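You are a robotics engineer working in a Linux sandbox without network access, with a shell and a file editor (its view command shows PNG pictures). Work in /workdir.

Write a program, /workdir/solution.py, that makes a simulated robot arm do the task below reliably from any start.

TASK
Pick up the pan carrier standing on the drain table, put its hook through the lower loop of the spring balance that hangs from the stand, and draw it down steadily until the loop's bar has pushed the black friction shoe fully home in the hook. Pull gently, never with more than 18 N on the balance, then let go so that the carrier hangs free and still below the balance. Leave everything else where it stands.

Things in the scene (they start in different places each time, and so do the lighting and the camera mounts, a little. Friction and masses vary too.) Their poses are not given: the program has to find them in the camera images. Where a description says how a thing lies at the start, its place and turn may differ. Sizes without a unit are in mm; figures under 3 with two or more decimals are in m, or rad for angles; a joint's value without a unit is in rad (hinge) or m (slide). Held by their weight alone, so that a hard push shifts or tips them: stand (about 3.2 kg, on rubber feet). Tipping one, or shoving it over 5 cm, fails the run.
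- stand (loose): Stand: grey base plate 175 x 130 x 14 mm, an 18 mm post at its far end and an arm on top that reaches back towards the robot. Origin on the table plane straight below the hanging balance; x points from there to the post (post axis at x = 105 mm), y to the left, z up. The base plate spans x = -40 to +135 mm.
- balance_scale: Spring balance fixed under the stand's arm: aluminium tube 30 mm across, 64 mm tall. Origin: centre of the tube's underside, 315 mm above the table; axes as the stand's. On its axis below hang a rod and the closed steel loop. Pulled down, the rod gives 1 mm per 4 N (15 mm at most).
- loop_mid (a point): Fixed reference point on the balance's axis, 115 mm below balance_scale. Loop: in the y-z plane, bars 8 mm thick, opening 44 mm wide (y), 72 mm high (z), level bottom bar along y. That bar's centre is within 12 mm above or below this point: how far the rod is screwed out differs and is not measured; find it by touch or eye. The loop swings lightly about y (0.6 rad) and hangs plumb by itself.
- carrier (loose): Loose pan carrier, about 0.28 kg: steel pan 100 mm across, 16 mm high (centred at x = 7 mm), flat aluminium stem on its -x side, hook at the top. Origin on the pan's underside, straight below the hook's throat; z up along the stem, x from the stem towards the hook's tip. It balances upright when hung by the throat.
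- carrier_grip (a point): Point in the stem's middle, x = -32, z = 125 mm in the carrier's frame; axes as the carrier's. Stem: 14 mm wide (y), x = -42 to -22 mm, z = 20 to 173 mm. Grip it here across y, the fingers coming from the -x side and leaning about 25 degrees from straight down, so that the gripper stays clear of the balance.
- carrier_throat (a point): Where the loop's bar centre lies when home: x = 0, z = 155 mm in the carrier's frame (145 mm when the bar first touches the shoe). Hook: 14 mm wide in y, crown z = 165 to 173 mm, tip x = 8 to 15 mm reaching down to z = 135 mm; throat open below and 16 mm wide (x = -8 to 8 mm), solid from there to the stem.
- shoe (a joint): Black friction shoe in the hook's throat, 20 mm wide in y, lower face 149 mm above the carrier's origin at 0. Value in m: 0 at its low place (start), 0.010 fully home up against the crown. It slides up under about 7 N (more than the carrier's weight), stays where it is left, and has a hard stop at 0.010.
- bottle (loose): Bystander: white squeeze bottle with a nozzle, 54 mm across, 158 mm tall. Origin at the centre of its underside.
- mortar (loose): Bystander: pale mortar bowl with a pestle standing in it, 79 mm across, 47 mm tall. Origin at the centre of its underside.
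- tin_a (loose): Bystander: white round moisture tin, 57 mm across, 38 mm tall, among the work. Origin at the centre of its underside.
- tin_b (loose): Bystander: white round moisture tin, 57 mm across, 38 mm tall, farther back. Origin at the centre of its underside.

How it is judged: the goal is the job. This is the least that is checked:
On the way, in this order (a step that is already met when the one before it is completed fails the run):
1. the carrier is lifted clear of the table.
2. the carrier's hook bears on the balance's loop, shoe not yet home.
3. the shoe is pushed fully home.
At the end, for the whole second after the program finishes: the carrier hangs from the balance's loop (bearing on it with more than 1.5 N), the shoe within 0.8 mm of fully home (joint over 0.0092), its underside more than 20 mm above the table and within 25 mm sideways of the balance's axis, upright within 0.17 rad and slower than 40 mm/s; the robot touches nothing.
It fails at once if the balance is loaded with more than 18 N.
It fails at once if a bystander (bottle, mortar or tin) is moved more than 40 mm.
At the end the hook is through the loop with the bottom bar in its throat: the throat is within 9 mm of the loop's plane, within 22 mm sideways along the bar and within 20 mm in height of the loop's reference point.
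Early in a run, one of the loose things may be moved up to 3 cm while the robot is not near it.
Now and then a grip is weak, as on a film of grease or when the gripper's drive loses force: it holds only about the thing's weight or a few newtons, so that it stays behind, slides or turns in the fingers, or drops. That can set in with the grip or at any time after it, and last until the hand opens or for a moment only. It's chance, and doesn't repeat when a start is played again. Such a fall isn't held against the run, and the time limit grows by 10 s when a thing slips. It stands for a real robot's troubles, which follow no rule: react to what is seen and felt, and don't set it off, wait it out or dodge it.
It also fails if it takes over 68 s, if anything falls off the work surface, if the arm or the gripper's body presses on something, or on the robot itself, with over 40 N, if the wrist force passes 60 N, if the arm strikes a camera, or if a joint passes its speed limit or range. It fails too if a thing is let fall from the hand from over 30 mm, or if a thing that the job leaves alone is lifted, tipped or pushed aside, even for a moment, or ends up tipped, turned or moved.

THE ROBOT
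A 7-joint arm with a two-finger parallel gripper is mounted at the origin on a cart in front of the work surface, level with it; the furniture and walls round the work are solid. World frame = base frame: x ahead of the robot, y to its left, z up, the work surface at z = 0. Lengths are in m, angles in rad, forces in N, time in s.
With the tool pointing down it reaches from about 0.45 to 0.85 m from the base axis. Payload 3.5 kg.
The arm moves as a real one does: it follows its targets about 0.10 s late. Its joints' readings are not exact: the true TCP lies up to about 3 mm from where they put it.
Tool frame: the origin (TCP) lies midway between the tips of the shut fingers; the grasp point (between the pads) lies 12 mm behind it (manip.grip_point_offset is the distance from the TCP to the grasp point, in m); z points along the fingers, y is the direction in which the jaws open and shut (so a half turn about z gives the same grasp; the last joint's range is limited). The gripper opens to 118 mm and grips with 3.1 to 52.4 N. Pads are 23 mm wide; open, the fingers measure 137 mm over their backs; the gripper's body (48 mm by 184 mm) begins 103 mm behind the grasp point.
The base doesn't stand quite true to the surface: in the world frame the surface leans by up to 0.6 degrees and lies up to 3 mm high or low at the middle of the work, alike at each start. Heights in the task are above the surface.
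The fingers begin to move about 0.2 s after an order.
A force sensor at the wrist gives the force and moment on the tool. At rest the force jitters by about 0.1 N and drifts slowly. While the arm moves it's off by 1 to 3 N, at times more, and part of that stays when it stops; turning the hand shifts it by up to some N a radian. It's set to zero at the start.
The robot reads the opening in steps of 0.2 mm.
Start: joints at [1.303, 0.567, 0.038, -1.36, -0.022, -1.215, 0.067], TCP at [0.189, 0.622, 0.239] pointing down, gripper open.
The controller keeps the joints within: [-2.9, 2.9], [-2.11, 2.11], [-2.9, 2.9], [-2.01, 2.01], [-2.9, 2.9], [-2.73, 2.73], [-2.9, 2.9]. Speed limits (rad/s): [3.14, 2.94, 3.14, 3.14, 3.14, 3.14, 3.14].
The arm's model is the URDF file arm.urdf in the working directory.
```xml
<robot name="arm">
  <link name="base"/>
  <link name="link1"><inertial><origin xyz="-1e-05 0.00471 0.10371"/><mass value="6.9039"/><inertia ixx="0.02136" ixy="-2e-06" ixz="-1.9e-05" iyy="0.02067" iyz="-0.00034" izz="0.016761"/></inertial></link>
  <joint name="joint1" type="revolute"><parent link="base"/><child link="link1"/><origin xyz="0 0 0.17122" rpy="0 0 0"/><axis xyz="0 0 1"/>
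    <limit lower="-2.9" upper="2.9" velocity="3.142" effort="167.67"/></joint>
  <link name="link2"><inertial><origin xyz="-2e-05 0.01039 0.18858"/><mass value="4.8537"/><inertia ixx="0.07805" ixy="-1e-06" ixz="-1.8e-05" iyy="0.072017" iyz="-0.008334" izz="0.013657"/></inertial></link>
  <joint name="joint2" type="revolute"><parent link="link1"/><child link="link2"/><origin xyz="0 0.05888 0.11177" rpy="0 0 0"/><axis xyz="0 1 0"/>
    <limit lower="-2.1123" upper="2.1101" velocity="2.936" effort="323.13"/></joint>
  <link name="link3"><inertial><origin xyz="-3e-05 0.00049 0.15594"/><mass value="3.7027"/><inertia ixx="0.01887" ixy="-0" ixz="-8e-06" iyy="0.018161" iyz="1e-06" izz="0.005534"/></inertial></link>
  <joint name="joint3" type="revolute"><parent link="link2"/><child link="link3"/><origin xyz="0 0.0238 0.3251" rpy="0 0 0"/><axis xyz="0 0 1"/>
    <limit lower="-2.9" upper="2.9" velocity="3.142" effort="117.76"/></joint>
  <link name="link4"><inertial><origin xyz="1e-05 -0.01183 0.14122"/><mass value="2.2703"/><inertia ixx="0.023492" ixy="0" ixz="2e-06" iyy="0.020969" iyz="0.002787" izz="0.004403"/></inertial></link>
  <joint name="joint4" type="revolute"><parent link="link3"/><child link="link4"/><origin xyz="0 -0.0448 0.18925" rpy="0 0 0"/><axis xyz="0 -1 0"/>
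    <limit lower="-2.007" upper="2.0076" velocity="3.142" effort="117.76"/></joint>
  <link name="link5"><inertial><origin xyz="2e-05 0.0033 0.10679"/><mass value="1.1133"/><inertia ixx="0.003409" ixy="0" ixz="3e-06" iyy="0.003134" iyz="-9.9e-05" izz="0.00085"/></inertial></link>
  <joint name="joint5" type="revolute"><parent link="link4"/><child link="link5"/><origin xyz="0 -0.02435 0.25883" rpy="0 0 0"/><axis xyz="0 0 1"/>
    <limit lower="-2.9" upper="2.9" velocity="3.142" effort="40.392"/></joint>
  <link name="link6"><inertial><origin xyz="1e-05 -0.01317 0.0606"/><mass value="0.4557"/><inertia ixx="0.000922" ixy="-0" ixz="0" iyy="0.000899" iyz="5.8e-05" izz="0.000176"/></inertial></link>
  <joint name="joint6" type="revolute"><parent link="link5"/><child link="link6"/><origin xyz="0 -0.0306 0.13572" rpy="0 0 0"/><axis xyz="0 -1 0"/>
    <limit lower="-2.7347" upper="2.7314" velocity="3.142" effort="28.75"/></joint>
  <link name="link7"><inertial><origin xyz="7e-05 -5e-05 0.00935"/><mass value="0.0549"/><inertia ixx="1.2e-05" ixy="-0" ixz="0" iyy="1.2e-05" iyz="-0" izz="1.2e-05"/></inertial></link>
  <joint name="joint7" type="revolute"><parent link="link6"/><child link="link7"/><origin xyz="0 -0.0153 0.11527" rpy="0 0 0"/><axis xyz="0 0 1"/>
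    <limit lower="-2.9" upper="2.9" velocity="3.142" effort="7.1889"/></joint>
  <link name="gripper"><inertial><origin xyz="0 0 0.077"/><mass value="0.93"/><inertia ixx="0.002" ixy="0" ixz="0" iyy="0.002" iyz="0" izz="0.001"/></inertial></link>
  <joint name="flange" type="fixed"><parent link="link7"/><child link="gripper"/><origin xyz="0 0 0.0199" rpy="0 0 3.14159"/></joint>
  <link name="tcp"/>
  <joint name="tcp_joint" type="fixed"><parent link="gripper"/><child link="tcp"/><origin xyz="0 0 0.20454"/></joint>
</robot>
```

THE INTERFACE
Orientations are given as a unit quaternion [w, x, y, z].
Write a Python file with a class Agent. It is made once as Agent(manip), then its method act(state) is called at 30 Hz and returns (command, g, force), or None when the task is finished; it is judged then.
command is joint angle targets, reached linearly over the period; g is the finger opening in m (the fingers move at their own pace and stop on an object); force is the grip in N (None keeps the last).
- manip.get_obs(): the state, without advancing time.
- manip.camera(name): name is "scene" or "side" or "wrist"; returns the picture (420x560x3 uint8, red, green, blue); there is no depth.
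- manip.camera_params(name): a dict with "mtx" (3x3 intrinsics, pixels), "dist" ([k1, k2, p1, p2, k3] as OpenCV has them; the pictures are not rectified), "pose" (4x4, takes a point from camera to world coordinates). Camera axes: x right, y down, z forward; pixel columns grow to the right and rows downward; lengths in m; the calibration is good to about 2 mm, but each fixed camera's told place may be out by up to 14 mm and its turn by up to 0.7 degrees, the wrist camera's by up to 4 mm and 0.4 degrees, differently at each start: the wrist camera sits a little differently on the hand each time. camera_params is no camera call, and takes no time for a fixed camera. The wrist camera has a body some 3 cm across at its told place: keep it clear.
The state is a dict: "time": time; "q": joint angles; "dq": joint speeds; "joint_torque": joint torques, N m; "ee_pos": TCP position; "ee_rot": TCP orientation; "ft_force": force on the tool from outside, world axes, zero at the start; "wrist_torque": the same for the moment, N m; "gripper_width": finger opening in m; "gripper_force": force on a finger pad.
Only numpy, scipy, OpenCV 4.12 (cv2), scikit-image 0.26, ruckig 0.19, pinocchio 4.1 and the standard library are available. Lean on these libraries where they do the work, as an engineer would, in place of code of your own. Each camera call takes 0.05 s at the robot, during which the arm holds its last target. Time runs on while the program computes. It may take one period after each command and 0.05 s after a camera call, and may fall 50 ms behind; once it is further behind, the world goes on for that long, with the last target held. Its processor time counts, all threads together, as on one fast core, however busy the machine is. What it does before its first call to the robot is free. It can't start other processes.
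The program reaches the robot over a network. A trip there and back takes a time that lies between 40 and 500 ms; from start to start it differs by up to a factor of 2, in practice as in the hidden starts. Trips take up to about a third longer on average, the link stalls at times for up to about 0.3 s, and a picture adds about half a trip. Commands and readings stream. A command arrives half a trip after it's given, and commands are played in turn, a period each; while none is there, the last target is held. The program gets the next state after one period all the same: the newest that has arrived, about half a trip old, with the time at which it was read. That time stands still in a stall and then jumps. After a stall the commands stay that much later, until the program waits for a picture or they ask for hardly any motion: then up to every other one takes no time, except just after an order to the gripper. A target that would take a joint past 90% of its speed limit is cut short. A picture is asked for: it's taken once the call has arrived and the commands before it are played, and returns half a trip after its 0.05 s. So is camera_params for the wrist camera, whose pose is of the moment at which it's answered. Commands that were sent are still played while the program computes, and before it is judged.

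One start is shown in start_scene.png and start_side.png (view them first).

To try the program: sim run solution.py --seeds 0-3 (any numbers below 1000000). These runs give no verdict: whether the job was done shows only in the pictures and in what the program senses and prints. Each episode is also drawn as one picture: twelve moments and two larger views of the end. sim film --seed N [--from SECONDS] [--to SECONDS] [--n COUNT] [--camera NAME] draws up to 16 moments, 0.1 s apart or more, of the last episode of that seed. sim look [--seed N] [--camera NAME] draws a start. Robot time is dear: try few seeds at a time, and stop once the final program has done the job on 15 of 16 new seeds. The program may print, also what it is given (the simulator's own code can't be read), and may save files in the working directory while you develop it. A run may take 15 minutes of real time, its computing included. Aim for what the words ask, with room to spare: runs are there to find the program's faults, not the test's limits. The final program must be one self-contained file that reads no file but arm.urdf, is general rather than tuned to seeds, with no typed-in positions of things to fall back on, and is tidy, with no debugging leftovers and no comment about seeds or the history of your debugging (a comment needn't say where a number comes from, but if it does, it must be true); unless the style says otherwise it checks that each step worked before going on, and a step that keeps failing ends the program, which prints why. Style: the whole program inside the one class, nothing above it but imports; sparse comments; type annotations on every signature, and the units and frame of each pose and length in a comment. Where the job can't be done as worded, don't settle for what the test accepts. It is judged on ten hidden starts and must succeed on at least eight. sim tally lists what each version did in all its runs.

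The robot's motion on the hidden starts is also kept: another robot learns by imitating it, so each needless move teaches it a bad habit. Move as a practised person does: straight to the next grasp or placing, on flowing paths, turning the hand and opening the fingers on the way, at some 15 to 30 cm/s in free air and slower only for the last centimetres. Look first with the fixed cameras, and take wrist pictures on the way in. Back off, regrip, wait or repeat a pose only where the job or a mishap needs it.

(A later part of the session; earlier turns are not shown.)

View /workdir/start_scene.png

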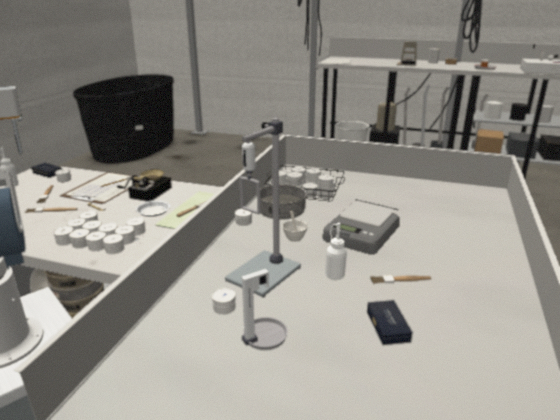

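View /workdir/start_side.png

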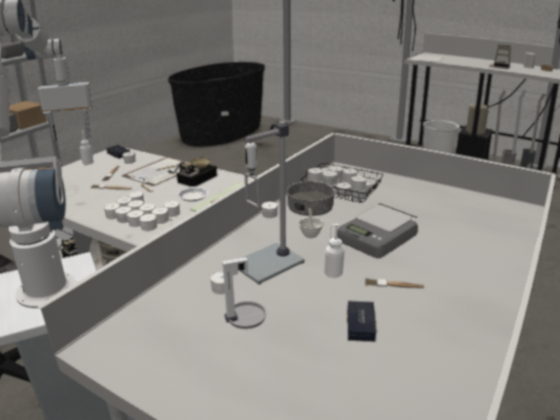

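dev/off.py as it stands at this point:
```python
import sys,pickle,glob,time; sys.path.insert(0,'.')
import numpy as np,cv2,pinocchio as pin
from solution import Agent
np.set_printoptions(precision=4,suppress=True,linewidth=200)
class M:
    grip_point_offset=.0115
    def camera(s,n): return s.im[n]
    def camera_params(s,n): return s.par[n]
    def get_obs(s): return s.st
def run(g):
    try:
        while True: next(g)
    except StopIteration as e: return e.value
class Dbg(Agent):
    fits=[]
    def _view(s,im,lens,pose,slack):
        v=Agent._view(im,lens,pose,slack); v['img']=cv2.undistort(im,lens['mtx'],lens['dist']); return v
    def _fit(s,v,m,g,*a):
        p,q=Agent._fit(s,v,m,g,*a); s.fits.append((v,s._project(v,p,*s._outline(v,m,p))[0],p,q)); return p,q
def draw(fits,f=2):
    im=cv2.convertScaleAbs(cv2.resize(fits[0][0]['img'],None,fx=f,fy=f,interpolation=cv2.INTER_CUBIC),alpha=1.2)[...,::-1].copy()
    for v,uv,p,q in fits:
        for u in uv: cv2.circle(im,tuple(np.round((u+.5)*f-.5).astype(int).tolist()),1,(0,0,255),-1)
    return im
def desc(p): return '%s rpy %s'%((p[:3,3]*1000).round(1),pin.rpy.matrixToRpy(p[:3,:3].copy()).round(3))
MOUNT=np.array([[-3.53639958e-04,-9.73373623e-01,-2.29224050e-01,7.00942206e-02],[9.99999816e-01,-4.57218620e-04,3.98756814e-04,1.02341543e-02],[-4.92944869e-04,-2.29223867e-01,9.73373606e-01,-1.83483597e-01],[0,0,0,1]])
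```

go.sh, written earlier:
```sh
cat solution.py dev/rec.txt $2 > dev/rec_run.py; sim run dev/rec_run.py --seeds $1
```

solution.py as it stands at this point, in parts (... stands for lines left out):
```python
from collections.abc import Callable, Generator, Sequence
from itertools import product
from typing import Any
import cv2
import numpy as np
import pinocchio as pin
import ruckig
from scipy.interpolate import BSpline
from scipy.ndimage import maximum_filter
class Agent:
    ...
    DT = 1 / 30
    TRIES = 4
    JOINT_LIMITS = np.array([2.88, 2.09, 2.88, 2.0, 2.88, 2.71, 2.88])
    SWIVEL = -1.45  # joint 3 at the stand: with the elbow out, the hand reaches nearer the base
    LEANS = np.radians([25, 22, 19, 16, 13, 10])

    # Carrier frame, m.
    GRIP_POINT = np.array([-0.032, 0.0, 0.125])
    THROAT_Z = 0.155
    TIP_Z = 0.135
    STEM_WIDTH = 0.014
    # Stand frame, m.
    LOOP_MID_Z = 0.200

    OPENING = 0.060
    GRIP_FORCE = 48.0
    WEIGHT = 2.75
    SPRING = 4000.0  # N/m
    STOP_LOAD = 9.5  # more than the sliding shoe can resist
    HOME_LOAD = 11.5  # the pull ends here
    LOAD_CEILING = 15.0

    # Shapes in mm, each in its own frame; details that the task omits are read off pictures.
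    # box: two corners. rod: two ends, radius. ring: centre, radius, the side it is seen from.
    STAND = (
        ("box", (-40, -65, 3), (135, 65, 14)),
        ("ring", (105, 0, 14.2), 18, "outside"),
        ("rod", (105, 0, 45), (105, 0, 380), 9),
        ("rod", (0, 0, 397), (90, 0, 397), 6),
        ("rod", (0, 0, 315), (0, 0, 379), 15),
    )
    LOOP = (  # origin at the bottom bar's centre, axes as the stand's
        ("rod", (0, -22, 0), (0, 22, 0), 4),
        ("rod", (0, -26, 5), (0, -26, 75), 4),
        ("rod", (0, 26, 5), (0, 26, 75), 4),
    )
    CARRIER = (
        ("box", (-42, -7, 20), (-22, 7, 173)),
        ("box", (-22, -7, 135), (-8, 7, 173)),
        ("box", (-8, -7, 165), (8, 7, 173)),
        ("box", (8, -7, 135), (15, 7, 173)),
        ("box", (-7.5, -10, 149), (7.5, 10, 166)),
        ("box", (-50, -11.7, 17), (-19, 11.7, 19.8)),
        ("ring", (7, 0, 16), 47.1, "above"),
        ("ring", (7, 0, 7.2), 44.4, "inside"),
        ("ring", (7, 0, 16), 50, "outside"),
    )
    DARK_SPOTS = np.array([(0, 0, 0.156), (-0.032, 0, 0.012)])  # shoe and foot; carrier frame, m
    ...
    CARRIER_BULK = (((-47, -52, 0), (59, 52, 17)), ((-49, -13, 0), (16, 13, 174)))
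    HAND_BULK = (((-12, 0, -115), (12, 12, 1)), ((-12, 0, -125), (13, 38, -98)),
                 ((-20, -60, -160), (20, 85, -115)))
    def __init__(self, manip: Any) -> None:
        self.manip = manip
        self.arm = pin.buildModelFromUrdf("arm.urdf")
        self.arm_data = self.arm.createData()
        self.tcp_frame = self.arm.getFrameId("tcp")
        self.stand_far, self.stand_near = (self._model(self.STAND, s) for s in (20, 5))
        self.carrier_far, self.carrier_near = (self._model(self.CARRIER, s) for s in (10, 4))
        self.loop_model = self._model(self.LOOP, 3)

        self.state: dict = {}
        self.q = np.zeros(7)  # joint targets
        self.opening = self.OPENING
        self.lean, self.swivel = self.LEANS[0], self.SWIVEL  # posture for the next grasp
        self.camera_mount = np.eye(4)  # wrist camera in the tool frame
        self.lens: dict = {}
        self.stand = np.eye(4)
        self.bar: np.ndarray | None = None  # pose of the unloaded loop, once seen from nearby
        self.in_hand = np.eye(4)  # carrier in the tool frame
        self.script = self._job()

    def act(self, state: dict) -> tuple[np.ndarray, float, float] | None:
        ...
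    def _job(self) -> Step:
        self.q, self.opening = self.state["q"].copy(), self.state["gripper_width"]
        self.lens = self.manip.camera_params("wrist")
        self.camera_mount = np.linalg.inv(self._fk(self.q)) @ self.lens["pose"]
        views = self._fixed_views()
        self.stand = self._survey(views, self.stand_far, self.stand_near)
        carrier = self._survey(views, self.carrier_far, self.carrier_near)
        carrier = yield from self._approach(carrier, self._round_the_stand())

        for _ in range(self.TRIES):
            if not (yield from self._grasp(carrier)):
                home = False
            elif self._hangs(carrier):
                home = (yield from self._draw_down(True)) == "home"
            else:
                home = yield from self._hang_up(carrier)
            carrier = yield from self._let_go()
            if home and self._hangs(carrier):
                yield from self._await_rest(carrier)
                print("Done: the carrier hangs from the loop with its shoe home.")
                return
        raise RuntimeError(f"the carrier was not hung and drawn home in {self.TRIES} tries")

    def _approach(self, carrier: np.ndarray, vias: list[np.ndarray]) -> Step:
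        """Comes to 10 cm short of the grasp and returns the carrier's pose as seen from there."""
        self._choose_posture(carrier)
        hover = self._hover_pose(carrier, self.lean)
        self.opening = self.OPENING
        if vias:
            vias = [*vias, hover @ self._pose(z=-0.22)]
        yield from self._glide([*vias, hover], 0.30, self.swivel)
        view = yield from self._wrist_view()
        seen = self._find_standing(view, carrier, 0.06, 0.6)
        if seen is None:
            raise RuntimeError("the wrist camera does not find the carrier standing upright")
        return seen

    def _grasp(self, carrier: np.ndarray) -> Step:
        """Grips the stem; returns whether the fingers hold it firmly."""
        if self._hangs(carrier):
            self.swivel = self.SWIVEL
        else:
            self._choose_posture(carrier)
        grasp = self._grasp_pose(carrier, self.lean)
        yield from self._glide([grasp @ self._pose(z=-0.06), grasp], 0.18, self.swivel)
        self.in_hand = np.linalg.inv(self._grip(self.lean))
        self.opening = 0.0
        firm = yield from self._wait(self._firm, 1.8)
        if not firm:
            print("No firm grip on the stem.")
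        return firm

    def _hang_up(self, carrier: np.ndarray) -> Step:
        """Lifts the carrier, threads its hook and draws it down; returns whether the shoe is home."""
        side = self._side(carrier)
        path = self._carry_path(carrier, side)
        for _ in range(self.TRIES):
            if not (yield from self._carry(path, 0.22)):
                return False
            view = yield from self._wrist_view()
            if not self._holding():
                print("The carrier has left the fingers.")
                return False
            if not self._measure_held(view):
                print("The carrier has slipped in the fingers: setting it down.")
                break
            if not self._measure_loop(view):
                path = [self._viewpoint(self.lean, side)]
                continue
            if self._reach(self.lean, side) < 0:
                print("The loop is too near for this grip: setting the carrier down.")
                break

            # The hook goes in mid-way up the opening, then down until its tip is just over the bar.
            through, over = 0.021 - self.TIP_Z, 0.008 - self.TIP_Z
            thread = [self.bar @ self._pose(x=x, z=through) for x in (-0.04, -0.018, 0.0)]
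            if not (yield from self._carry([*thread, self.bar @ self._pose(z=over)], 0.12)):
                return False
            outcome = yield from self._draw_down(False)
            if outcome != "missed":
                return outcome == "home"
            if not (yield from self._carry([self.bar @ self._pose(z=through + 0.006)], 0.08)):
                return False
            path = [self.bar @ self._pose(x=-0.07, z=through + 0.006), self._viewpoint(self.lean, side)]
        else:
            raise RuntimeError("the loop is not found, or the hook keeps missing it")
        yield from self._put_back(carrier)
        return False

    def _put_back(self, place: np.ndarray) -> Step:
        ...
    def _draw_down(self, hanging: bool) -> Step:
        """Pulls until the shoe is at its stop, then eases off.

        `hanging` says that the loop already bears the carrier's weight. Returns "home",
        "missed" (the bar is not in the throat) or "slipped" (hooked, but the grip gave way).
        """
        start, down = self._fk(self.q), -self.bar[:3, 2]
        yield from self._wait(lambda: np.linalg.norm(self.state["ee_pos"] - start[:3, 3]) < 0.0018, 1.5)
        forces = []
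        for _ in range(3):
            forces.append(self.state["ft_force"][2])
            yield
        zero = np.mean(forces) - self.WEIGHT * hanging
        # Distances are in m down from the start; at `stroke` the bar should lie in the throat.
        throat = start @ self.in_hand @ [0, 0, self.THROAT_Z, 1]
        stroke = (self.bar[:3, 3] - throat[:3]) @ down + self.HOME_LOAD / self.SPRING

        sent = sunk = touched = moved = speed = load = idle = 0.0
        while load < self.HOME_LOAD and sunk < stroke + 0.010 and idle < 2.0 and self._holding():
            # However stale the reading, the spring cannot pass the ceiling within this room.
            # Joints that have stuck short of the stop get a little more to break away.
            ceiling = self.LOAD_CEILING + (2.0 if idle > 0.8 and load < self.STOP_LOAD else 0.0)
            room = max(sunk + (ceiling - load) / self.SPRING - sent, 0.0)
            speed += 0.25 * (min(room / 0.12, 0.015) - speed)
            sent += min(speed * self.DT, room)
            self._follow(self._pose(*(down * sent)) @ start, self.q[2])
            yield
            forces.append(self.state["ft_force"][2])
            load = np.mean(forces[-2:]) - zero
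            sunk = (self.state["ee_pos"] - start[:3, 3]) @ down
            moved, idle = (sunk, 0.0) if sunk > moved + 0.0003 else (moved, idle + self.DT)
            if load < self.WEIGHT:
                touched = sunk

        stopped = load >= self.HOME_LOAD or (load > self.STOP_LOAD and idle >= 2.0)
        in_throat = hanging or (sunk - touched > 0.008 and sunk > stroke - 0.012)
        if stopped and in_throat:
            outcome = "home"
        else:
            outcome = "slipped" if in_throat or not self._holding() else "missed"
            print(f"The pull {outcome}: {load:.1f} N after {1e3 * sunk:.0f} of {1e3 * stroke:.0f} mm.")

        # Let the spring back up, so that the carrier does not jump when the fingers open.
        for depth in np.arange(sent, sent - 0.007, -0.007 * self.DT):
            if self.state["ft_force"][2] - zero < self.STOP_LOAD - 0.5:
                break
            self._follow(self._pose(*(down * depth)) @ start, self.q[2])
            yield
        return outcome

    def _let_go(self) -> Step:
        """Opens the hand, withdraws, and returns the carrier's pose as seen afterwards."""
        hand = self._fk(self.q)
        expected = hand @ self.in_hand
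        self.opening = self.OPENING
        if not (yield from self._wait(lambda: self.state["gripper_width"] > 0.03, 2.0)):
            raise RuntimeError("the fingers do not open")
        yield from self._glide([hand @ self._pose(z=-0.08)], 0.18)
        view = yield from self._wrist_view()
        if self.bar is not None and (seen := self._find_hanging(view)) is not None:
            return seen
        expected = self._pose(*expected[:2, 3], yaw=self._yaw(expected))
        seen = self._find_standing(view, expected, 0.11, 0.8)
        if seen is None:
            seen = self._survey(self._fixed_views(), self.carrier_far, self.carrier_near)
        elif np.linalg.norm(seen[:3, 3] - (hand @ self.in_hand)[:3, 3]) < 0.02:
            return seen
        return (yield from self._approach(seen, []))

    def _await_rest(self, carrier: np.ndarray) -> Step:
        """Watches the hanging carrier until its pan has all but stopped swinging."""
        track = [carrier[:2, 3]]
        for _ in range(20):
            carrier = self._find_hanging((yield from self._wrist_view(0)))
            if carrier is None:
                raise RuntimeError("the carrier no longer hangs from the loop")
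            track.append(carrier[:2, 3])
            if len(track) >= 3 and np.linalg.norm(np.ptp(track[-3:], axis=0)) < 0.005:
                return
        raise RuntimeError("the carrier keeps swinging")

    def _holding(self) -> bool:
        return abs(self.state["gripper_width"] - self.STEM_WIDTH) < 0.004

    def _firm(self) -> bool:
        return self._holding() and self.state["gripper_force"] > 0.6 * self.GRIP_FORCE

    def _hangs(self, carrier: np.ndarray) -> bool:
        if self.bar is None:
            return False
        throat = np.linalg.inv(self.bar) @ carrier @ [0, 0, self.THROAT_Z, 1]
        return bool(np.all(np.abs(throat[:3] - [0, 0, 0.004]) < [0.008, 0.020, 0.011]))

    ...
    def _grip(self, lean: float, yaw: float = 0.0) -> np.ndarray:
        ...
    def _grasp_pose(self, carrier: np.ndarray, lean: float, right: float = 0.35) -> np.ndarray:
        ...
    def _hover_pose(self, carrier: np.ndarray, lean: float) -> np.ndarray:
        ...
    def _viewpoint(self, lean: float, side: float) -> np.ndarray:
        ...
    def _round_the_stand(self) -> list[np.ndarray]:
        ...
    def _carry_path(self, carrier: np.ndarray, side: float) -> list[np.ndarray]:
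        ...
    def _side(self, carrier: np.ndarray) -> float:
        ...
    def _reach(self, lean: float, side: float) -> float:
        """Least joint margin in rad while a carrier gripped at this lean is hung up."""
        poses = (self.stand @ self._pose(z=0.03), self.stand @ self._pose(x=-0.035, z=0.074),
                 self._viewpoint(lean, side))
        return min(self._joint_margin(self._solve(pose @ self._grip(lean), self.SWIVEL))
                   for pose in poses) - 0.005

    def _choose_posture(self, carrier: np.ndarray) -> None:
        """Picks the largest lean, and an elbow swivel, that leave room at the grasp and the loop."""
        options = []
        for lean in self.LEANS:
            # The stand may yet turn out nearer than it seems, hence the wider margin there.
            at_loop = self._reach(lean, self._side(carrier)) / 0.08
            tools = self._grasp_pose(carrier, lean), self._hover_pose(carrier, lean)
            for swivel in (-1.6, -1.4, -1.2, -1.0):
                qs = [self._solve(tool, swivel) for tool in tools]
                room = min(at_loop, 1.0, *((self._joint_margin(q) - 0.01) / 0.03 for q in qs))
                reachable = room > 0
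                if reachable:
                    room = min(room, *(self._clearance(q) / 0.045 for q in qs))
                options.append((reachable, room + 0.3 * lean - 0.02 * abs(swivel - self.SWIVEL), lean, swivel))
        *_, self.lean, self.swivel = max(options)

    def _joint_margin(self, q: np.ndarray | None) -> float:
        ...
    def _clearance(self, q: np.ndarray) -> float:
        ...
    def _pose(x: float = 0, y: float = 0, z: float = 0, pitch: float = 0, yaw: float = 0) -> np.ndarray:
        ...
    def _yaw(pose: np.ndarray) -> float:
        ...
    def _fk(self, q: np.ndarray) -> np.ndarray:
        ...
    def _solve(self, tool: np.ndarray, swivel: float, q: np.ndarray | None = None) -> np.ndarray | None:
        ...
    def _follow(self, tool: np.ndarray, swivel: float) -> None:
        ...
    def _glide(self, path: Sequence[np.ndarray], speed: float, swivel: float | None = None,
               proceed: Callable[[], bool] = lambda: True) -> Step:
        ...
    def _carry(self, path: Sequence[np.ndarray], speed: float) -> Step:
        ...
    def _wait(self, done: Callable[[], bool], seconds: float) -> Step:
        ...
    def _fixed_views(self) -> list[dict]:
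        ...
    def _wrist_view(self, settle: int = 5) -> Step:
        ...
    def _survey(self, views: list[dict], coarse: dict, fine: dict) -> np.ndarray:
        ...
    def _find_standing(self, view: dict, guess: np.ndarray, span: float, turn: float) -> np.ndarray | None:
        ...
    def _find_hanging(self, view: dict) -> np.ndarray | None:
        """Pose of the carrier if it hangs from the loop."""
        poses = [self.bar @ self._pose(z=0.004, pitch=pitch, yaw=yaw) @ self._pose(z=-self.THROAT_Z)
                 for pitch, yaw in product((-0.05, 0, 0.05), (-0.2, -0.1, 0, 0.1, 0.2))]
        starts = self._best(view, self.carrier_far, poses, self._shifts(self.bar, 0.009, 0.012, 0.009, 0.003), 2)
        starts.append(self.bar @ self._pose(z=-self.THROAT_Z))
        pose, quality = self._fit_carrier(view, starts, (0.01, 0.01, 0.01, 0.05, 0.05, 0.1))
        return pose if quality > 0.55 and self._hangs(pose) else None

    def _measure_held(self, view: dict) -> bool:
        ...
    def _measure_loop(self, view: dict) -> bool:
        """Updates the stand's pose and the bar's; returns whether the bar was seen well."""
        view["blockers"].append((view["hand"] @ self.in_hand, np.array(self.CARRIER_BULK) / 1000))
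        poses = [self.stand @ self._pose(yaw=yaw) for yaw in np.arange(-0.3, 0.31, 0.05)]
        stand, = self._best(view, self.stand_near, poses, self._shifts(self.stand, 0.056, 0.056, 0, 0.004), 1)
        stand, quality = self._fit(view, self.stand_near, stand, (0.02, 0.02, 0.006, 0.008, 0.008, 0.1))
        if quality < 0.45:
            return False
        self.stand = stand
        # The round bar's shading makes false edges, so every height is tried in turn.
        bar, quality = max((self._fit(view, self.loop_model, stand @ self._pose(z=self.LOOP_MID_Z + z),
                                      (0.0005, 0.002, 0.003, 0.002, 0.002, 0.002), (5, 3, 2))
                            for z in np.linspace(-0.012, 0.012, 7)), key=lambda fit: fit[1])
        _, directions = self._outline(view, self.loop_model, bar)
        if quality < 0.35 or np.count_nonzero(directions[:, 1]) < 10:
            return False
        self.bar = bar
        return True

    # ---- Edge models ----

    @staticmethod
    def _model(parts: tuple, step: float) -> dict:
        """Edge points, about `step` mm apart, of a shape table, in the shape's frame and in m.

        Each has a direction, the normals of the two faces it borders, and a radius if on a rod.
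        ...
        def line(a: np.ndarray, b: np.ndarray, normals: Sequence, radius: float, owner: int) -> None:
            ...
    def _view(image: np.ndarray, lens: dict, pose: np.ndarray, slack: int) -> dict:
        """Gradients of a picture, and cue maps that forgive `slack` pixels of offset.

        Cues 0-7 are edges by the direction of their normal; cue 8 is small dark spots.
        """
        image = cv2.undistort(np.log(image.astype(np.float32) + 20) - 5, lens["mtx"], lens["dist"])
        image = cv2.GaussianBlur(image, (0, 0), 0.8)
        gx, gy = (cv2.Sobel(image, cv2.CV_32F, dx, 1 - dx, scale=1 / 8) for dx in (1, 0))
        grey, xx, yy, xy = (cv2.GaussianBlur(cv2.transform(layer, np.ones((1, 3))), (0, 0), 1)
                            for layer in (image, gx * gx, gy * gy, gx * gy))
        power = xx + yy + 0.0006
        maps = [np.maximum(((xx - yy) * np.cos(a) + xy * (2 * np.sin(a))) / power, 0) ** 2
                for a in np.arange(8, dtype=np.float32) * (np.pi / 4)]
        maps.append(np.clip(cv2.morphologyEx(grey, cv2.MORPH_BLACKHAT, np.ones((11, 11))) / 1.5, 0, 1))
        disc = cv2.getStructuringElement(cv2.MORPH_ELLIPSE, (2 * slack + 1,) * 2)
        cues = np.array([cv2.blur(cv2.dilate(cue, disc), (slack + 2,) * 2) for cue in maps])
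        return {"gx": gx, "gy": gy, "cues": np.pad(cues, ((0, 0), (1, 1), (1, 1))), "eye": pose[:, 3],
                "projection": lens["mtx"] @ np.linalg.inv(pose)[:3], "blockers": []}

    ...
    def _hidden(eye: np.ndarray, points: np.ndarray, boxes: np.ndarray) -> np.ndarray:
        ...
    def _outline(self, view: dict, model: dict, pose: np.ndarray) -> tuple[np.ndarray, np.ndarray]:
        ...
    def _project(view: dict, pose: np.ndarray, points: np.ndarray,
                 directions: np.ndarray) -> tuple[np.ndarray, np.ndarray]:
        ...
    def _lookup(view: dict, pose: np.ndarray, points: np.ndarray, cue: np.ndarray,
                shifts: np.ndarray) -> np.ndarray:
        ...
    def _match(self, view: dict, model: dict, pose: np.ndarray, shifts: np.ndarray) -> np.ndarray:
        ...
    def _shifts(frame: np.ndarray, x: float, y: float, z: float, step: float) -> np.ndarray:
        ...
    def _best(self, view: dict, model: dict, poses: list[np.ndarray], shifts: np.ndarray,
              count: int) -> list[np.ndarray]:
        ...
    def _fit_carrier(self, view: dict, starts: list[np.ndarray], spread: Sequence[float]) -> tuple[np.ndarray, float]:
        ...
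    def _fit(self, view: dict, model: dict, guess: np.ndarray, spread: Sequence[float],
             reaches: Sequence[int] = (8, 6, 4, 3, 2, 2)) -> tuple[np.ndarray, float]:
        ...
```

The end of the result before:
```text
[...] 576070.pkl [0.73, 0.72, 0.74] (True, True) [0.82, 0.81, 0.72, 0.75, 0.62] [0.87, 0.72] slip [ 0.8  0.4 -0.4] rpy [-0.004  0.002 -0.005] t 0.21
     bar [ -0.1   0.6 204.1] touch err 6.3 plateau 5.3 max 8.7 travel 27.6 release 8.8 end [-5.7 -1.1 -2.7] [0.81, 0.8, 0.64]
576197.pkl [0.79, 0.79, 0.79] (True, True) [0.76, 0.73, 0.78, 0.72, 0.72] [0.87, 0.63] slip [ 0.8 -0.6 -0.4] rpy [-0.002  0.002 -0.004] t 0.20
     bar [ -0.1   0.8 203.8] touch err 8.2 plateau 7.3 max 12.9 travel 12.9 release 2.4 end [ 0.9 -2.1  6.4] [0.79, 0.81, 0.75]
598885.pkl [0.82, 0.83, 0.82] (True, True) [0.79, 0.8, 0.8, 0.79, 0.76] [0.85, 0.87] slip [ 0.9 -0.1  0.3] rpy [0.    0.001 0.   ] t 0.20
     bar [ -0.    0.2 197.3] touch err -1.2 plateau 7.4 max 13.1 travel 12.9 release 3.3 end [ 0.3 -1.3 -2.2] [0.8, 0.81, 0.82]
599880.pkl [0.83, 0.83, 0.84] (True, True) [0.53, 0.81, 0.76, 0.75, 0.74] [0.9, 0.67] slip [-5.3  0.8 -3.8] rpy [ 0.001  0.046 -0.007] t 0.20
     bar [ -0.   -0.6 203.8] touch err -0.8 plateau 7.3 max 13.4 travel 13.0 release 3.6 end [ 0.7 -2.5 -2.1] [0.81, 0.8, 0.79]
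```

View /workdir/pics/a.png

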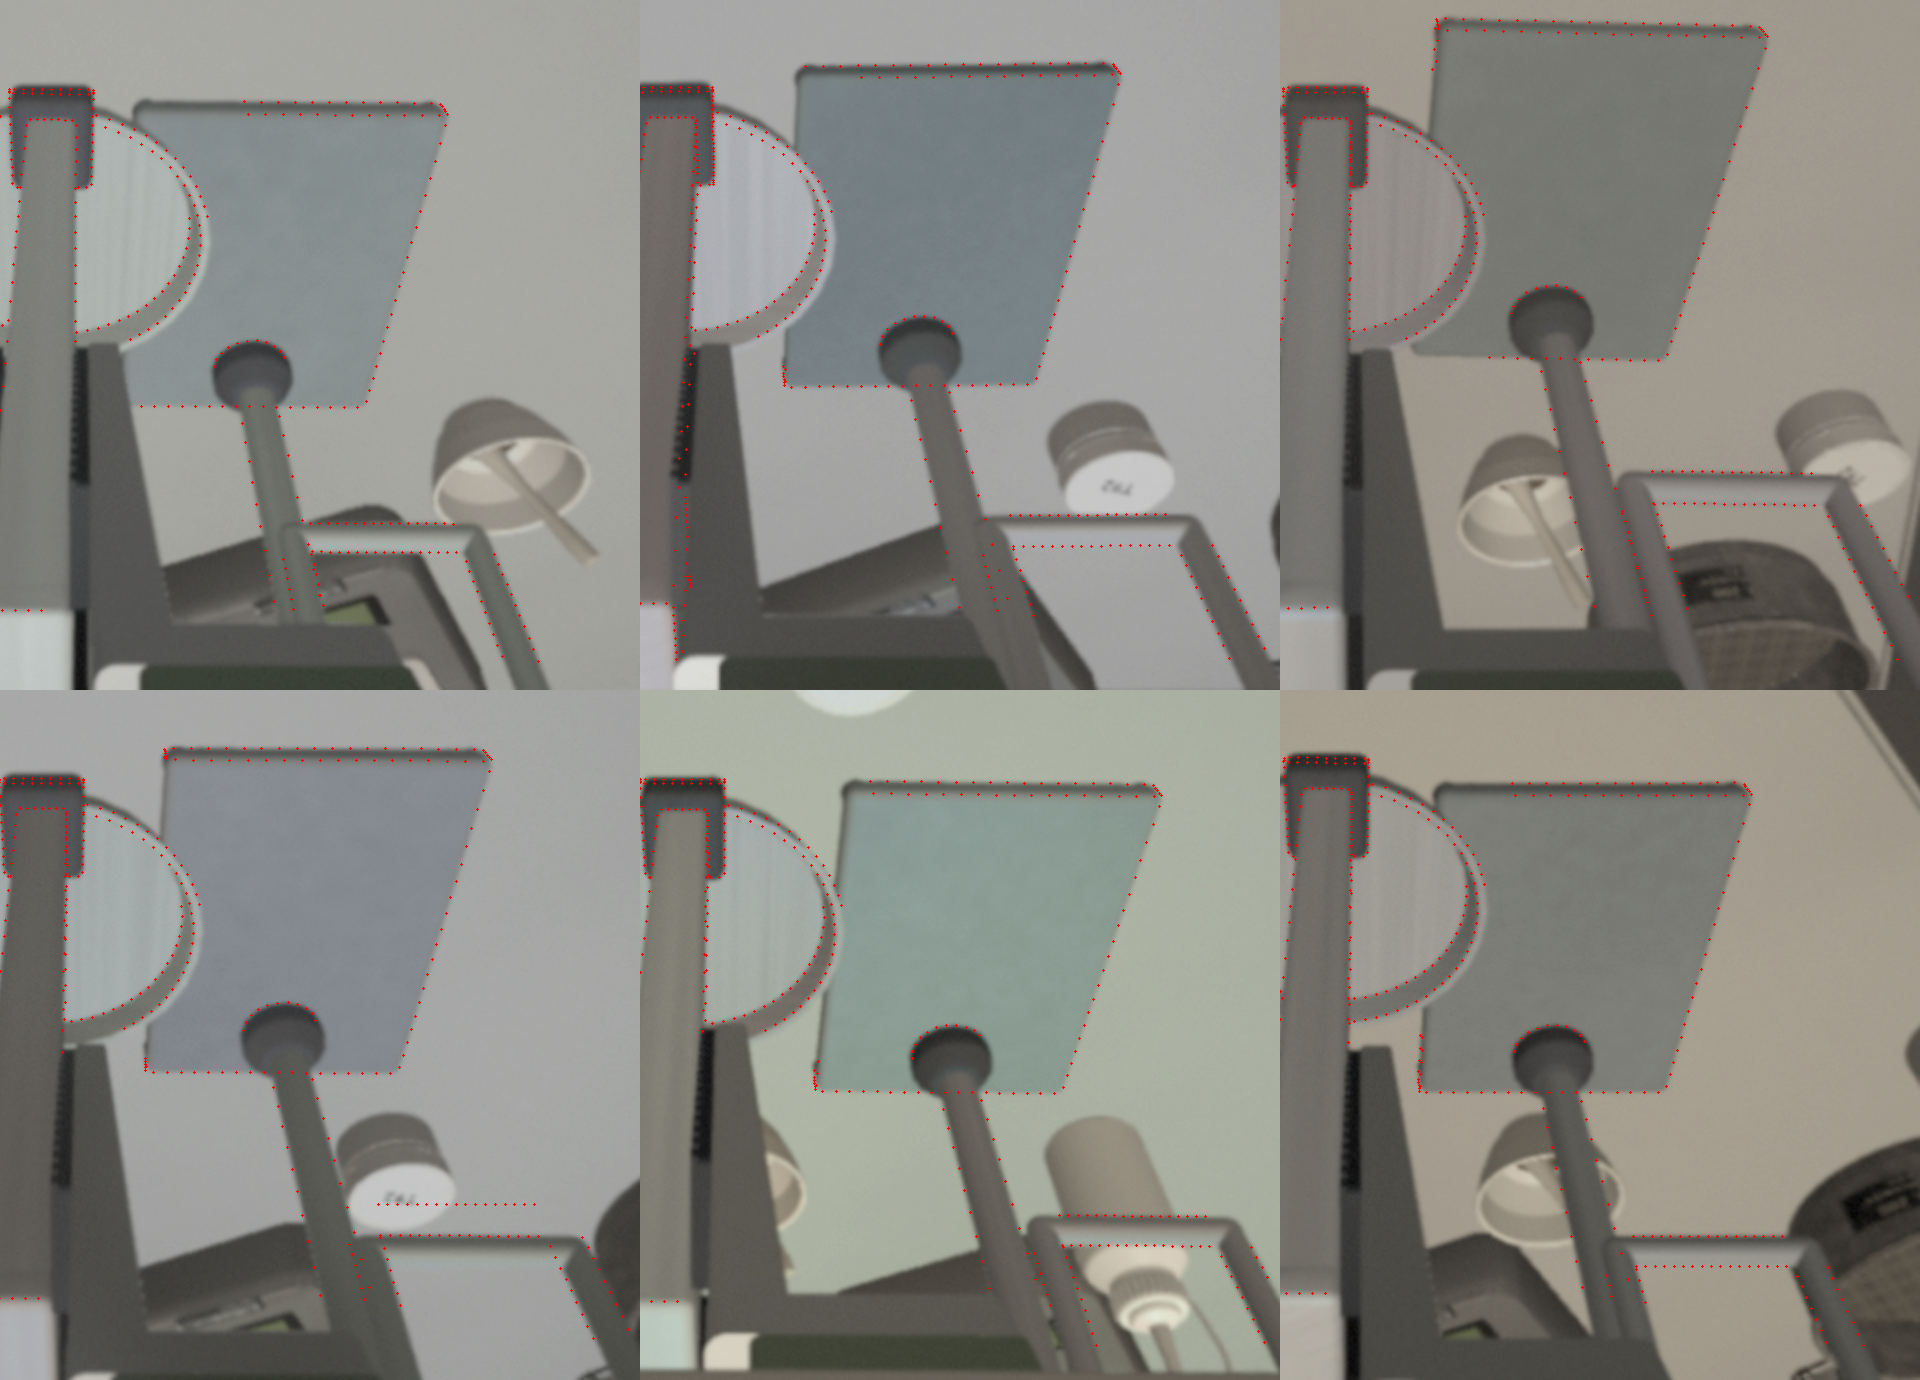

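```bash
cd /workdir; mv data/r_* data/old; cat > dev/prof.py <<'E'
import sys; sys.path.insert(0,'dev')
from off import *
m=M(); A=Dbg(m); A.camera_mount=MOUNT; ims=[]; out=[]
for f in sorted(glob.glob('data/old/r_*')):
    D=pickle.load(open(f,'rb')); A.lens=D['wrist']
    if 'pulls' not in D: continue
    def wv(p): m.im={'wrist':p['im']}; m.st=p['st']; return run(A._wrist_view())
    last=[e for e in D['ev'] if e[1]=='carrier'][-1][2]
    for k in sorted({e[0] for e in D['ev'] if e[1]=='loop'}):
        S=[e for e in D['ev'] if e[0]==k and e[1]=='stand'][0][2]; v=wv(D['pics'][k-1])
        zt=(np.linalg.inv(S)@last@[0,0,.155,1])[2]+.0012
        ys=np.linspace(-.034,.034,69); zs=zt+np.linspace(-.025,.025,101)
        P=np.stack(np.meshgrid([0],ys,zs,indexing='ij'),-1).reshape(-1,3); uv=A._project(v,S,P,P*0+1)[0].reshape(69,101,2).transpose(1,0,2).astype(np.float32)
        im=cv2.resize(cv2.remap(v['img'],uv,None,1),(190,200))[...,::-1].copy(); im[100,:12]=(0,0,255); ims.append(im); out.append((f,k,zt))
pickle.dump(out,open('data/truth.pk','wb'))
while len(ims)%8: ims.append(ims[0]*0)
cv2.imwrite('pics/a.png',np.vstack([np.hstack(ims[i:i+8]) for i in range(0,len(ims),8)]))
E
OMP_NUM_THREADS=1 python dev/prof.py
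```

View /workdir/pics/a.png

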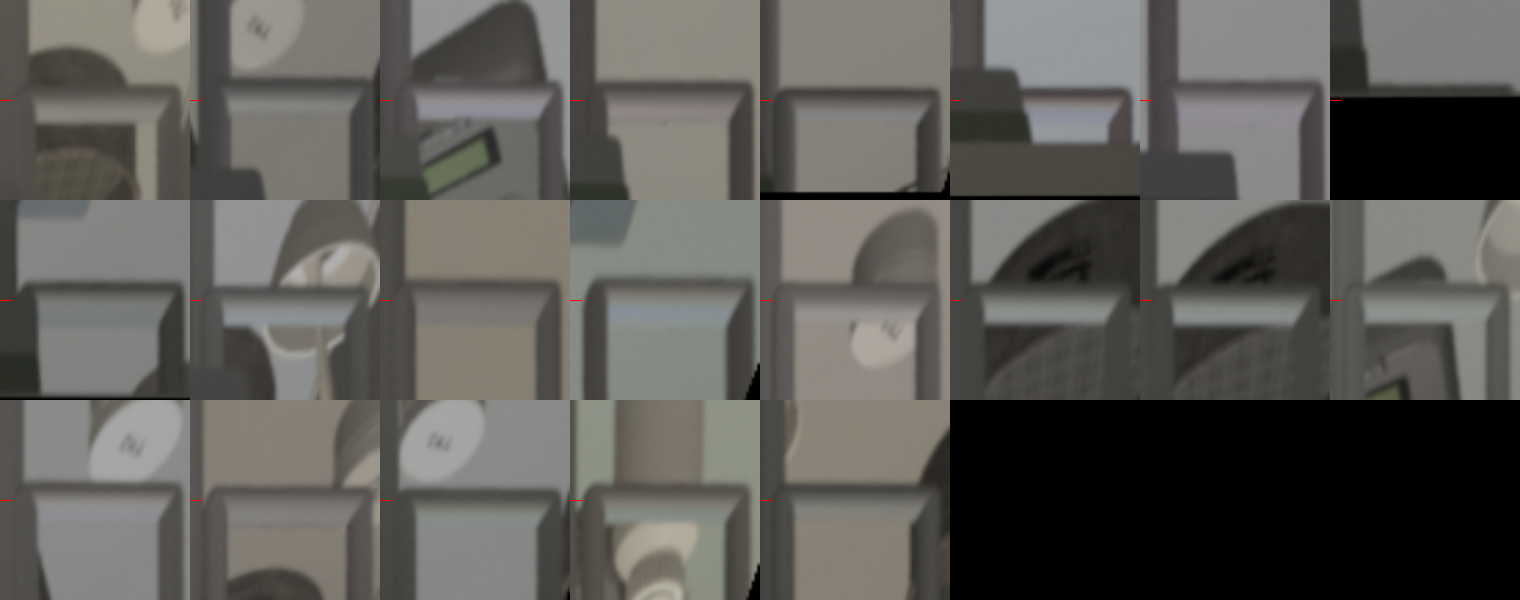

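```bash
cd /workdir; python - <<'E'
s=open('solution.py').read()
def cut(a,b,new):
    global s
    i=s.index(a); j=s.index(b,i); s=s[:i]+new+s[j:]
def rep(a,b):
    global s
    assert a in s,a; s=s.replace(a,b)
cut("    LOOP = (","    CARRIER = (","")
rep("        self.loop_model = self._model(self.LOOP, 3)\n","")
rep("# pose of the unloaded loop, once seen from nearby","# centre of the unloaded loop's bar, once seen")
cut("        # The round bar's shading","    # ---- Edge models",'''
        # Lit from above, the round bar brightens steadily from its underside to its top.
        heights = self.LOOP_MID_Z + np.arange(-0.0185, 0.0186, 0.0005)
        strip = np.array([(0, y, z) for z in heights for y in np.linspace(-0.018, 0.018, 25)])
        pixels, _ = self._project(view, stand, strip, strip)
        grey = cv2.remap(view["grey"], pixels.reshape(-1, 25, 2).astype(np.float32), None,
                         cv2.INTER_LINEAR, borderMode=cv2.BORDER_REPLICATE)
        rise = grey[5:] - grey[:-5]
        ramp = np.median(np.minimum(rise[:-5], rise[5:]), axis=1)
        if ramp.max() < 0.1:
            return False
        self.bar = stand @ self._pose(z=heights[5 + ramp.argmax()])
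        return True

''')
rep('''return {"gx": gx, "gy": gy, "cues": np.pad(cues, ((0, 0), (1, 1), (1, 1))), "eye": pose[:, 3],
                "projection"''','''return {"grey": grey, "gx": gx, "gy": gy, "cues": np.pad(cues, ((0, 0), (1, 1), (1, 1))),
                "eye": pose[:, 3], "projection"''')
rep('''        self.bar = stand @ self._pose(z=heights''','''        self.ramp=ramp
        self.bar = stand @ self._pose(z=heights''')
open('solution.py','w').write(s)
E
cat > dev/bias.py <<'E'
import sys; sys.path.insert(0,'dev')
from off import *
m=M(); A=Dbg(m); A.camera_mount=MOUNT
T=pickle.load(open('data/truth.pk','rb'))
for name,box,ring in (('asis',((-40,-65,3),(135,65,14)),18),('a',((-39.3,-64.3,3),(134.3,64.3,14)),18),('b',((-39.3,-64.3,4),(134.3,64.3,13.3)),18),('c',((-39.3,-64.3,4),(134.3,64.3,13.3)),17)):
  A.stand_near=A._model((('box',*box),('ring',(105,0,14.2),ring,'outside'))+A.STAND[2:],5); o=[]
  for f,k,zt in T:
    D=pickle.load(open(f,'rb')); A.lens=D['wrist']
    def wv(p): m.im={'wrist':p['im']}; m.st=p['st']; return run(A._wrist_view())
    n=len(D['pics']); ends=[[e for e in D['ev'] if e[1]=='carrier' and e[0]==j][-1][2] for j in (n-2,n-1,n)]
    v=wv(D['pics'][k-1]); A.stand=[e for e in D['ev'] if e[0]==k and e[1]=='stand'][0][2]
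    lean=np.arccos(-v['hand'][2,2]); A.in_hand=np.linalg.inv(A._grip(lean)); A.fits=[]
    ok=A._measure_loop(v)
    if not ok: print('not seen',f,k); continue
    com=np.mean([np.linalg.inv(A.bar)@e@[0,0,.045,1] for e in ends],0); th=np.mean([np.linalg.inv(A.bar)@e@[0,0,.155,1] for e in ends],0)
    r=A.ramp.copy(); j=r.argmax(); r[max(j-8,0):j+9]=0; c0=[e for e in D['ev'] if e[0]==3][-1][2]
    o.append((com[0]*1e3,th[1]*1e3,th[2]*1e3,(A.stand[2,3]-c0[2,3])*1e3,A.fits[0][3],A.ramp.max(),r.max()))
  o=np.array(o).round(2)
  if name=='asis': print(o)
  print(name,np.median(o,0),o.std(0))
E
OMP_NUM_THREADS=1 python dev/bias.py
```

```text
not seen data/old/r_1799217898711.pkl 4
[[-1.62  0.52 -0.38 -4.59  0.9   0.58  0.06]
 [-1.95  0.74 -0.04 -3.91  0.78  0.64  0.  ]
 [-1.79 -0.81  0.37 -2.08  0.72  0.67  0.14]
 [-1.69  0.31 -0.73 -2.48  0.93  0.56  0.05]
 [-1.96 -0.5  -2.18 -3.06  0.77  0.63  0.  ]
 [-3.84  0.78  0.5  -3.04  0.78  0.57  0.  ]
 [-1.22  0.32 -0.28 -0.93  0.91  0.53  0.  ]
 [-0.34 -1.04 -0.68 -1.74  0.91  0.49  0.08]
 [-2.33 -0.79 -1.82 -5.55  0.92  0.51  0.  ]
 [-0.97 -6.38 -0.43 -3.    0.9   0.36  0.07]
 [-1.83 -0.78  0.62 -1.51  0.95  0.43  0.01]
 [-2.24 -0.63 -1.41 -0.59  0.86  0.5   0.  ]
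 [-2.02 -2.1   1.5  -3.36  0.84  1.04  0.11]
 [-2.13 -2.01  0.77 -3.13  0.85  1.06  0.  ]
 [-1.75 -0.68 -0.45 -3.36  0.84  0.56  0.12]
 [-2.15 -1.01 -0.6  -5.03  0.8   0.5   0.  ]
 [-2.23 -0.4  -1.15 -3.91  0.88  0.37  0.01]
 [-1.48 -1.27 -2.67 -2.12  0.89  0.56  0.15]
 [-2.58 -1.19 -1.58 -2.46  0.86  0.45  0.25]
 [-1.37 -3.16 -1.3  -5.43  0.89  0.56  0.03]]
asis [-1.89  -0.785 -0.525 -3.05   0.87   0.56   0.02 ] [0.676  1.5635 1.0282 1.3601 0.06   0.1758 0.0676]
not seen data/old/r_1799217898711.pkl 4
a [-0.025 -0.195 -2.085 -0.755  0.855  0.565  0.03 ] [0.6426 1.5417 0.9823 1.4455 0.0656 0.1741 0.0696]
not seen data/old/r_1799217898711.pkl 4
b [ 1.02   0.035 -3.035  0.77   0.89   0.56   0.03 ] [0.5945 1.6124 0.948  1.3931 0.0302 0.1765 0.073 ]
not seen data/old/r_1799217898711.pkl 4
c [ 0.92  -0.04  -2.77   0.335  0.875  0.56   0.025] [0.6009 1.6011 1.0014 1.4611 0.0273 0.1767 0.0749]
```

```bash
cd /workdir; python - <<'E'
s=open('solution.py').read()
def cut(a,b,new):
    global s
    i=s.index(a); j=s.index(b,i); s=s[:i]+new+s[j:]
def rep(a,b):
    global s
    assert a in s,a; s=s.replace(a,b)
rep("        self.ramp=ramp\n","")
rep('("box", (-40, -65, 3), (135, 65, 14)),','("box", (-39.3, -64.3, 3), (134.3, 64.3, 14)),  # rounded edges make the plate look smaller')
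rep("ramp.max() < 0.1:","ramp.max() < 0.2:")
rep("heights[5 + ramp.argmax()])","heights[5 + ramp.argmax()] - 0.0013)")
rep("np.arange(-0.0185, 0.0186, 0.0005)","np.arange(-0.016, 0.019, 0.0005)")
rep("        # Lit from above, the round bar brightens steadily from its underside to its top.\n","        # Lit from above, the round bar brightens steadily upward, most of all just over its centre.\n")
cut("        for _ in range(self.TRIES):\n            if not (yield from self._grasp","    def _approach",'''        home = False
        for _ in range(self.TRIES):
            if (yield from self._grasp(carrier)):
                if not self._hangs(carrier):
                    home = yield from self._hang_up(carrier)
                elif not home:
                    home = (yield from self._draw_down(True)) == "home"
                yield from self._plumb()
            carrier = yield from self._let_go()
            if home and self._hangs(carrier) and (yield from self._rests(carrier)):
                print("Done: the carrier hangs still from the loop with its shoe home.")
                return
        raise RuntimeError(f"the carrier does not hang still with its shoe home after {self.TRIES} tries")

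''')
rep('''            self.swivel = self.SWIVEL
''','''            # It may be swinging, so the hand goes to the middle of the swing.
            local = np.linalg.inv(self.bar) @ carrier
            carrier = self.bar @ self._pose(0, *local[1:3, 3], yaw=self._yaw(local))
            self.swivel = self.SWIVEL
''')
cut("        in_throat = hanging","        # Let the spring",'''        in_throat = hanging or sunk > stroke - 0.010
        if stopped and in_throat:
            outcome = "home"
        else:
            borne = in_throat and load > 0.5 * self.WEIGHT
            outcome = "slipped" if borne or hanging or not self._holding() else "missed"
            print(f"The pull {outcome}: {load:.1f} N after {1e3 * sunk:.0f} of {1e3 * stroke:.0f} mm.")

''')
rep("sunk = touched = moved","sunk = moved")
rep('''            if load < self.WEIGHT:
                touched = sunk
''','')
rep('''    def _let_go(''','''    def _plumb(self) -> Step:
        """If the hooked carrier is held off plumb, moves it so that it will not swing when let go."""
        hand = self._fk(self.q)
        if self.bar is None or not self._holding():
            return
        if np.linalg.norm((hand @ self.in_hand - self.bar)[:2, 3]) > 0.03:
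            return
        carrier = self._find_hanging((yield from self._wrist_view(0)))
        if carrier is not None:
            offset = (np.linalg.inv(self.bar) @ carrier @ [0, 0, self.SWING_CENTRE_Z, 1])[0]
            if abs(offset) > 0.0025:
                yield from self._glide([self._pose(*(-offset * self.bar[:3, 0])) @ hand], 0.02)
                yield from self._wait(lambda: False, 0.4)

    def _let_go(''')
rep("    TIP_Z = 0.135\n","    TIP_Z = 0.135\n    SWING_CENTRE_Z = 0.035  # a little under the centre of mass\n")
cut("    def _await_rest","    def _holding",'''    def _rests(self, carrier: np.ndarray) -> Step:
        """Whether two more pictures show the hanging carrier where the last one did."""
        views = [(yield from self._wrist_view(0)), (yield from self._wrist_view(0))]
        poses = [carrier, *map(self._find_hanging, views)]
        if any(pose is None for pose in poses):
            return False
        swing = np.linalg.norm(np.ptp([pose[:2, 3] for pose in poses], axis=0))
        if swing > 0.006:
            print(f"The carrier swings by {1e3 * swing:.0f} mm: steadying it.")
        return swing <= 0.006

''')
rep("np.all(np.abs(throat[:3] - [0, 0, 0.004]) < [0.008, 0.020, 0.011]))","np.all(np.abs(throat[:3] - [0, 0, 0.002]) < [0.018, 0.020, 0.014]))")
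rep("product((-0.05, 0, 0.05), (-0.2, -0.1, 0, 0.1, 0.2))","product(np.linspace(-0.15, 0.15, 7), np.linspace(-0.2, 0.2, 5))")
rep("self._shifts(self.bar, 0.009, 0.012, 0.009, 0.003), 2)","self._shifts(self.bar, 0.012, 0.009, 0.009, 0.003), 2)")
open('solution.py','w').write(s)
r=open('dev/rec.txt').read()
r=r.replace("    def _choose_posture","""    def _measure_loop(s, v):
        r = _Base._measure_loop(s, v); print('bar', r and (np.linalg.inv(s.stand)@s.bar)[2, 3].round(4)); return r
    def _choose_posture""",1).replace("r = yield from _Base._draw_down(s, h);","r = yield from _Base._draw_down(s, h); F = np.array([l[0]['ft_force'][2] for l in s.rec['log'][i:]]); z = np.array([l[0]['ee_pos'][2] for l in s.rec['log'][i:]]); F -= np.median(F[8:20]) - 2.75*h; print('pull', r, 'peak %.1f' % F.max(), 'travel %.1f' % (1000*(z[np.argmax(F > 3.2)]-z.min())), 'secs %.1f' % (len(F)/30));")
open('dev/rec.txt','w').write(r)
E
bash dev/go.sh 10 dev/slip_c.txt; bash dev/go.sh 12 dev/slip_e.txt;  bash dev/go.sh 16
```

```text
seed 10: ran (38.25 s, 1.57 s of it while the program computed)
  peaks (forces smoothed over 0.04 s; joint_speed as a share of its limit): {'wrist_N': 7.59, 'joint_speed': 0.41}
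  printed:
    posture 19.0 -1.4 stand [ 0.563 -0.075] carrier [ 0.496 -0.275] -0.26
    5.7 carrier [ 491.7 -298.9   -1.9] [-0.003 -0.001 -0.216] q=0.73 
    posture 19.0 -1.4 stand [ 0.563 -0.075] carrier [ 0.492 -0.299] -0.22
    10.1 carrier [ 500.2 -174.9  111.9] [ 0.002  0.002 -0.258] q=0.75 
    10.1 carrier [ 500.2 -174.9  111.7] [ 0.002  0.003 -0.258] q=0.75 
    10.1 stand [545.8 -87.6  -2.2] [-0.003 -0.001 -0.265] q=0.87 
    bar 0.2002
    EMULATED 12.2167
    The pull slipped: 9.8 N after 41 of 31 mm.
    pull slipped peak 10.0 travel 30.3 secs 10.4
    22.9 carrier [572.3 -96.9  46.9] [ 0.006 -0.192 -0.284] q=0.79 throat-bar [-1.5 -3.   1. ]
    26.9 carrier [549.  -88.4  43.1] [-0.005 -0.02  -0.277] q=0.84 throat-bar [0.4 0.1 0. ]
    pull home peak 8.0 travel 1.4 secs 3.5
    32.9 carrier [537.6 -89.7  43.7] [-0.002  0.01  -0.269] q=0.80 throat-bar [-5.7 -4.6  0.6]
    36.1 carrier [546.3 -90.1  42.3] [ 0.001  0.02  -0.269] q=0.78 throat-bar [ 4.4 -3.1 -0.8]
    36.6 carrier [546.2 -90.5  42.3] [-0.002  0.021 -0.269] q=0.78 throat-bar [ 4.6 -3.1 -0.8]
    36.6 carrier [543.8 -89.9  42.5] [-0.002  0.031 -0.27 ] q=0.79 throat-bar [ 3.6 -3.1 -0.6]
    Done: the carrier hangs still from the loop with its shoe home.
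    data/r_1799218806414.pkl
seed 10 drawn, picture: /workdir/pics/film_38_10.png
1 run
seed 12: ran (33.69 s, 1.37 s of it while the program computed)
  peaks (forces smoothed over 0.04 s; joint_speed as a share of its limit): {'wrist_N': 10.16, 'joint_speed': 0.47}
  printed:
    posture 25.0 -1.4 stand [ 0.651 -0.035] carrier [ 0.444 -0.358] -0.49
    6.0 carrier [ 467.6 -350.1    1.6] [-0.002 -0.002 -0.574] q=0.78 
    posture 25.0 -1.4 stand [ 0.651 -0.035] carrier [ 0.468 -0.35 ] -0.57
    10.9 carrier [ 614.2 -145.7  101.1] [-0.001  0.001 -0.027] q=0.80 
    10.9 carrier [ 614.  -145.7  101.1] [-0.001  0.001 -0.027] q=0.81 
    10.9 stand [658.9 -38.2   0.4] [-0.004 -0.002 -0.022] q=0.76 
    bar 0.1877
    EMULATED miss
    The pull missed: 10.0 N after 7 of 31 mm.
    pull missed peak 10.4 travel 2.0 secs 4.7
    20.8 carrier [ 621.1 -146.7  102.6] [-0.004 -0.001 -0.022] q=0.81 throat-bar [ -49.1 -109.6   69.1]
    20.8 carrier [ 621.1 -146.7  102.5] [-0.004 -0.    -0.022] q=0.82 throat-bar [ -49.1 -109.6   69. ]
    20.8 stand [658.4 -38.2  -1. ] [-0.004 -0.003 -0.025] q=0.81 throat-bar [-14.7   0.1 -34.2]
    bar 0.1882
    pull home peak 13.1 travel 12.8 secs 5.6
    28.9 carrier [656.7 -39.4  33.5] [-0.004 -0.003 -0.027] q=0.83 throat-bar [-1.5 -1.4  1.4]
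    31.2 carrier [657.6 -38.8  34.5] [-0.001 -0.006 -0.032] q=0.86 throat-bar [-1.1 -1.4  2.3]
    32.0 carrier [658.7 -38.8  34.4] [-0.001 -0.009 -0.031] q=0.87 throat-bar [-0.5 -1.3  2.2]
    32.0 carrier [658.3 -38.8  34.7] [-0.001 -0.008 -0.031] q=0.86 throat-bar [-0.8 -1.3  2.5]
    Done: the carrier hangs still from the loop with its shoe home.
    data/r_1799218848639.pkl
seed 12 drawn, picture: /workdir/pics/film_39_12.png
1 run
seed 16: ran (22.49 s, 1.27 s of it while the program computed)
  peaks (forces smoothed over 0.04 s; joint_speed as a share of its limit): {'wrist_N': 9.8, 'joint_speed': 0.45}
  printed:
    posture 25.0 -1.4 stand [ 0.593 -0.133] carrier [ 0.498 -0.303] -0.36
    5.5 carrier [ 492.9 -278.2    2.9] [ 0.003 -0.003 -0.335] q=0.80 
    posture 25.0 -1.4 stand [ 0.593 -0.133] carrier [ 0.493 -0.278] -0.33
    9.5 carrier [ 533.6 -233.5  100.8] [-0.003  0.002 -0.236] q=0.75 
    9.5 carrier [ 534.2 -233.6  100.3] [-0.003  0.004 -0.236] q=0.78 
    9.5 stand [ 592.4 -132.8    3.2] [ 0.002 -0.001 -0.235] q=0.87 
    bar 0.2102
    pull home peak 13.0 travel 12.6 secs 6.3
    18.2 carrier [ 590.2 -134.5   55.4] [ 0.005  0.002 -0.242] q=0.81 throat-bar [-1.3 -2.5 -3. ]
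    20.4 carrier [ 592.  -132.5   56. ] [ 0.005  0.003 -0.236] q=0.80 throat-bar [ 0.2 -0.  -2.4]
    20.9 carrier [ 592.2 -132.7   55.8] [ 0.004  0.003 -0.236] q=0.82 throat-bar [ 0.5 -0.1 -2.6]
    20.9 carrier [ 592.3 -132.7   56. ] [ 0.004  0.002 -0.236] q=0.82 throat-bar [ 0.3 -0.1 -2.4]
    Done: the carrier hangs still from the loop with its shoe home.
    data/r_1799218883302.pkl
seed 16 drawn, picture: /workdir/pics/film_40_16.png
1 run
```

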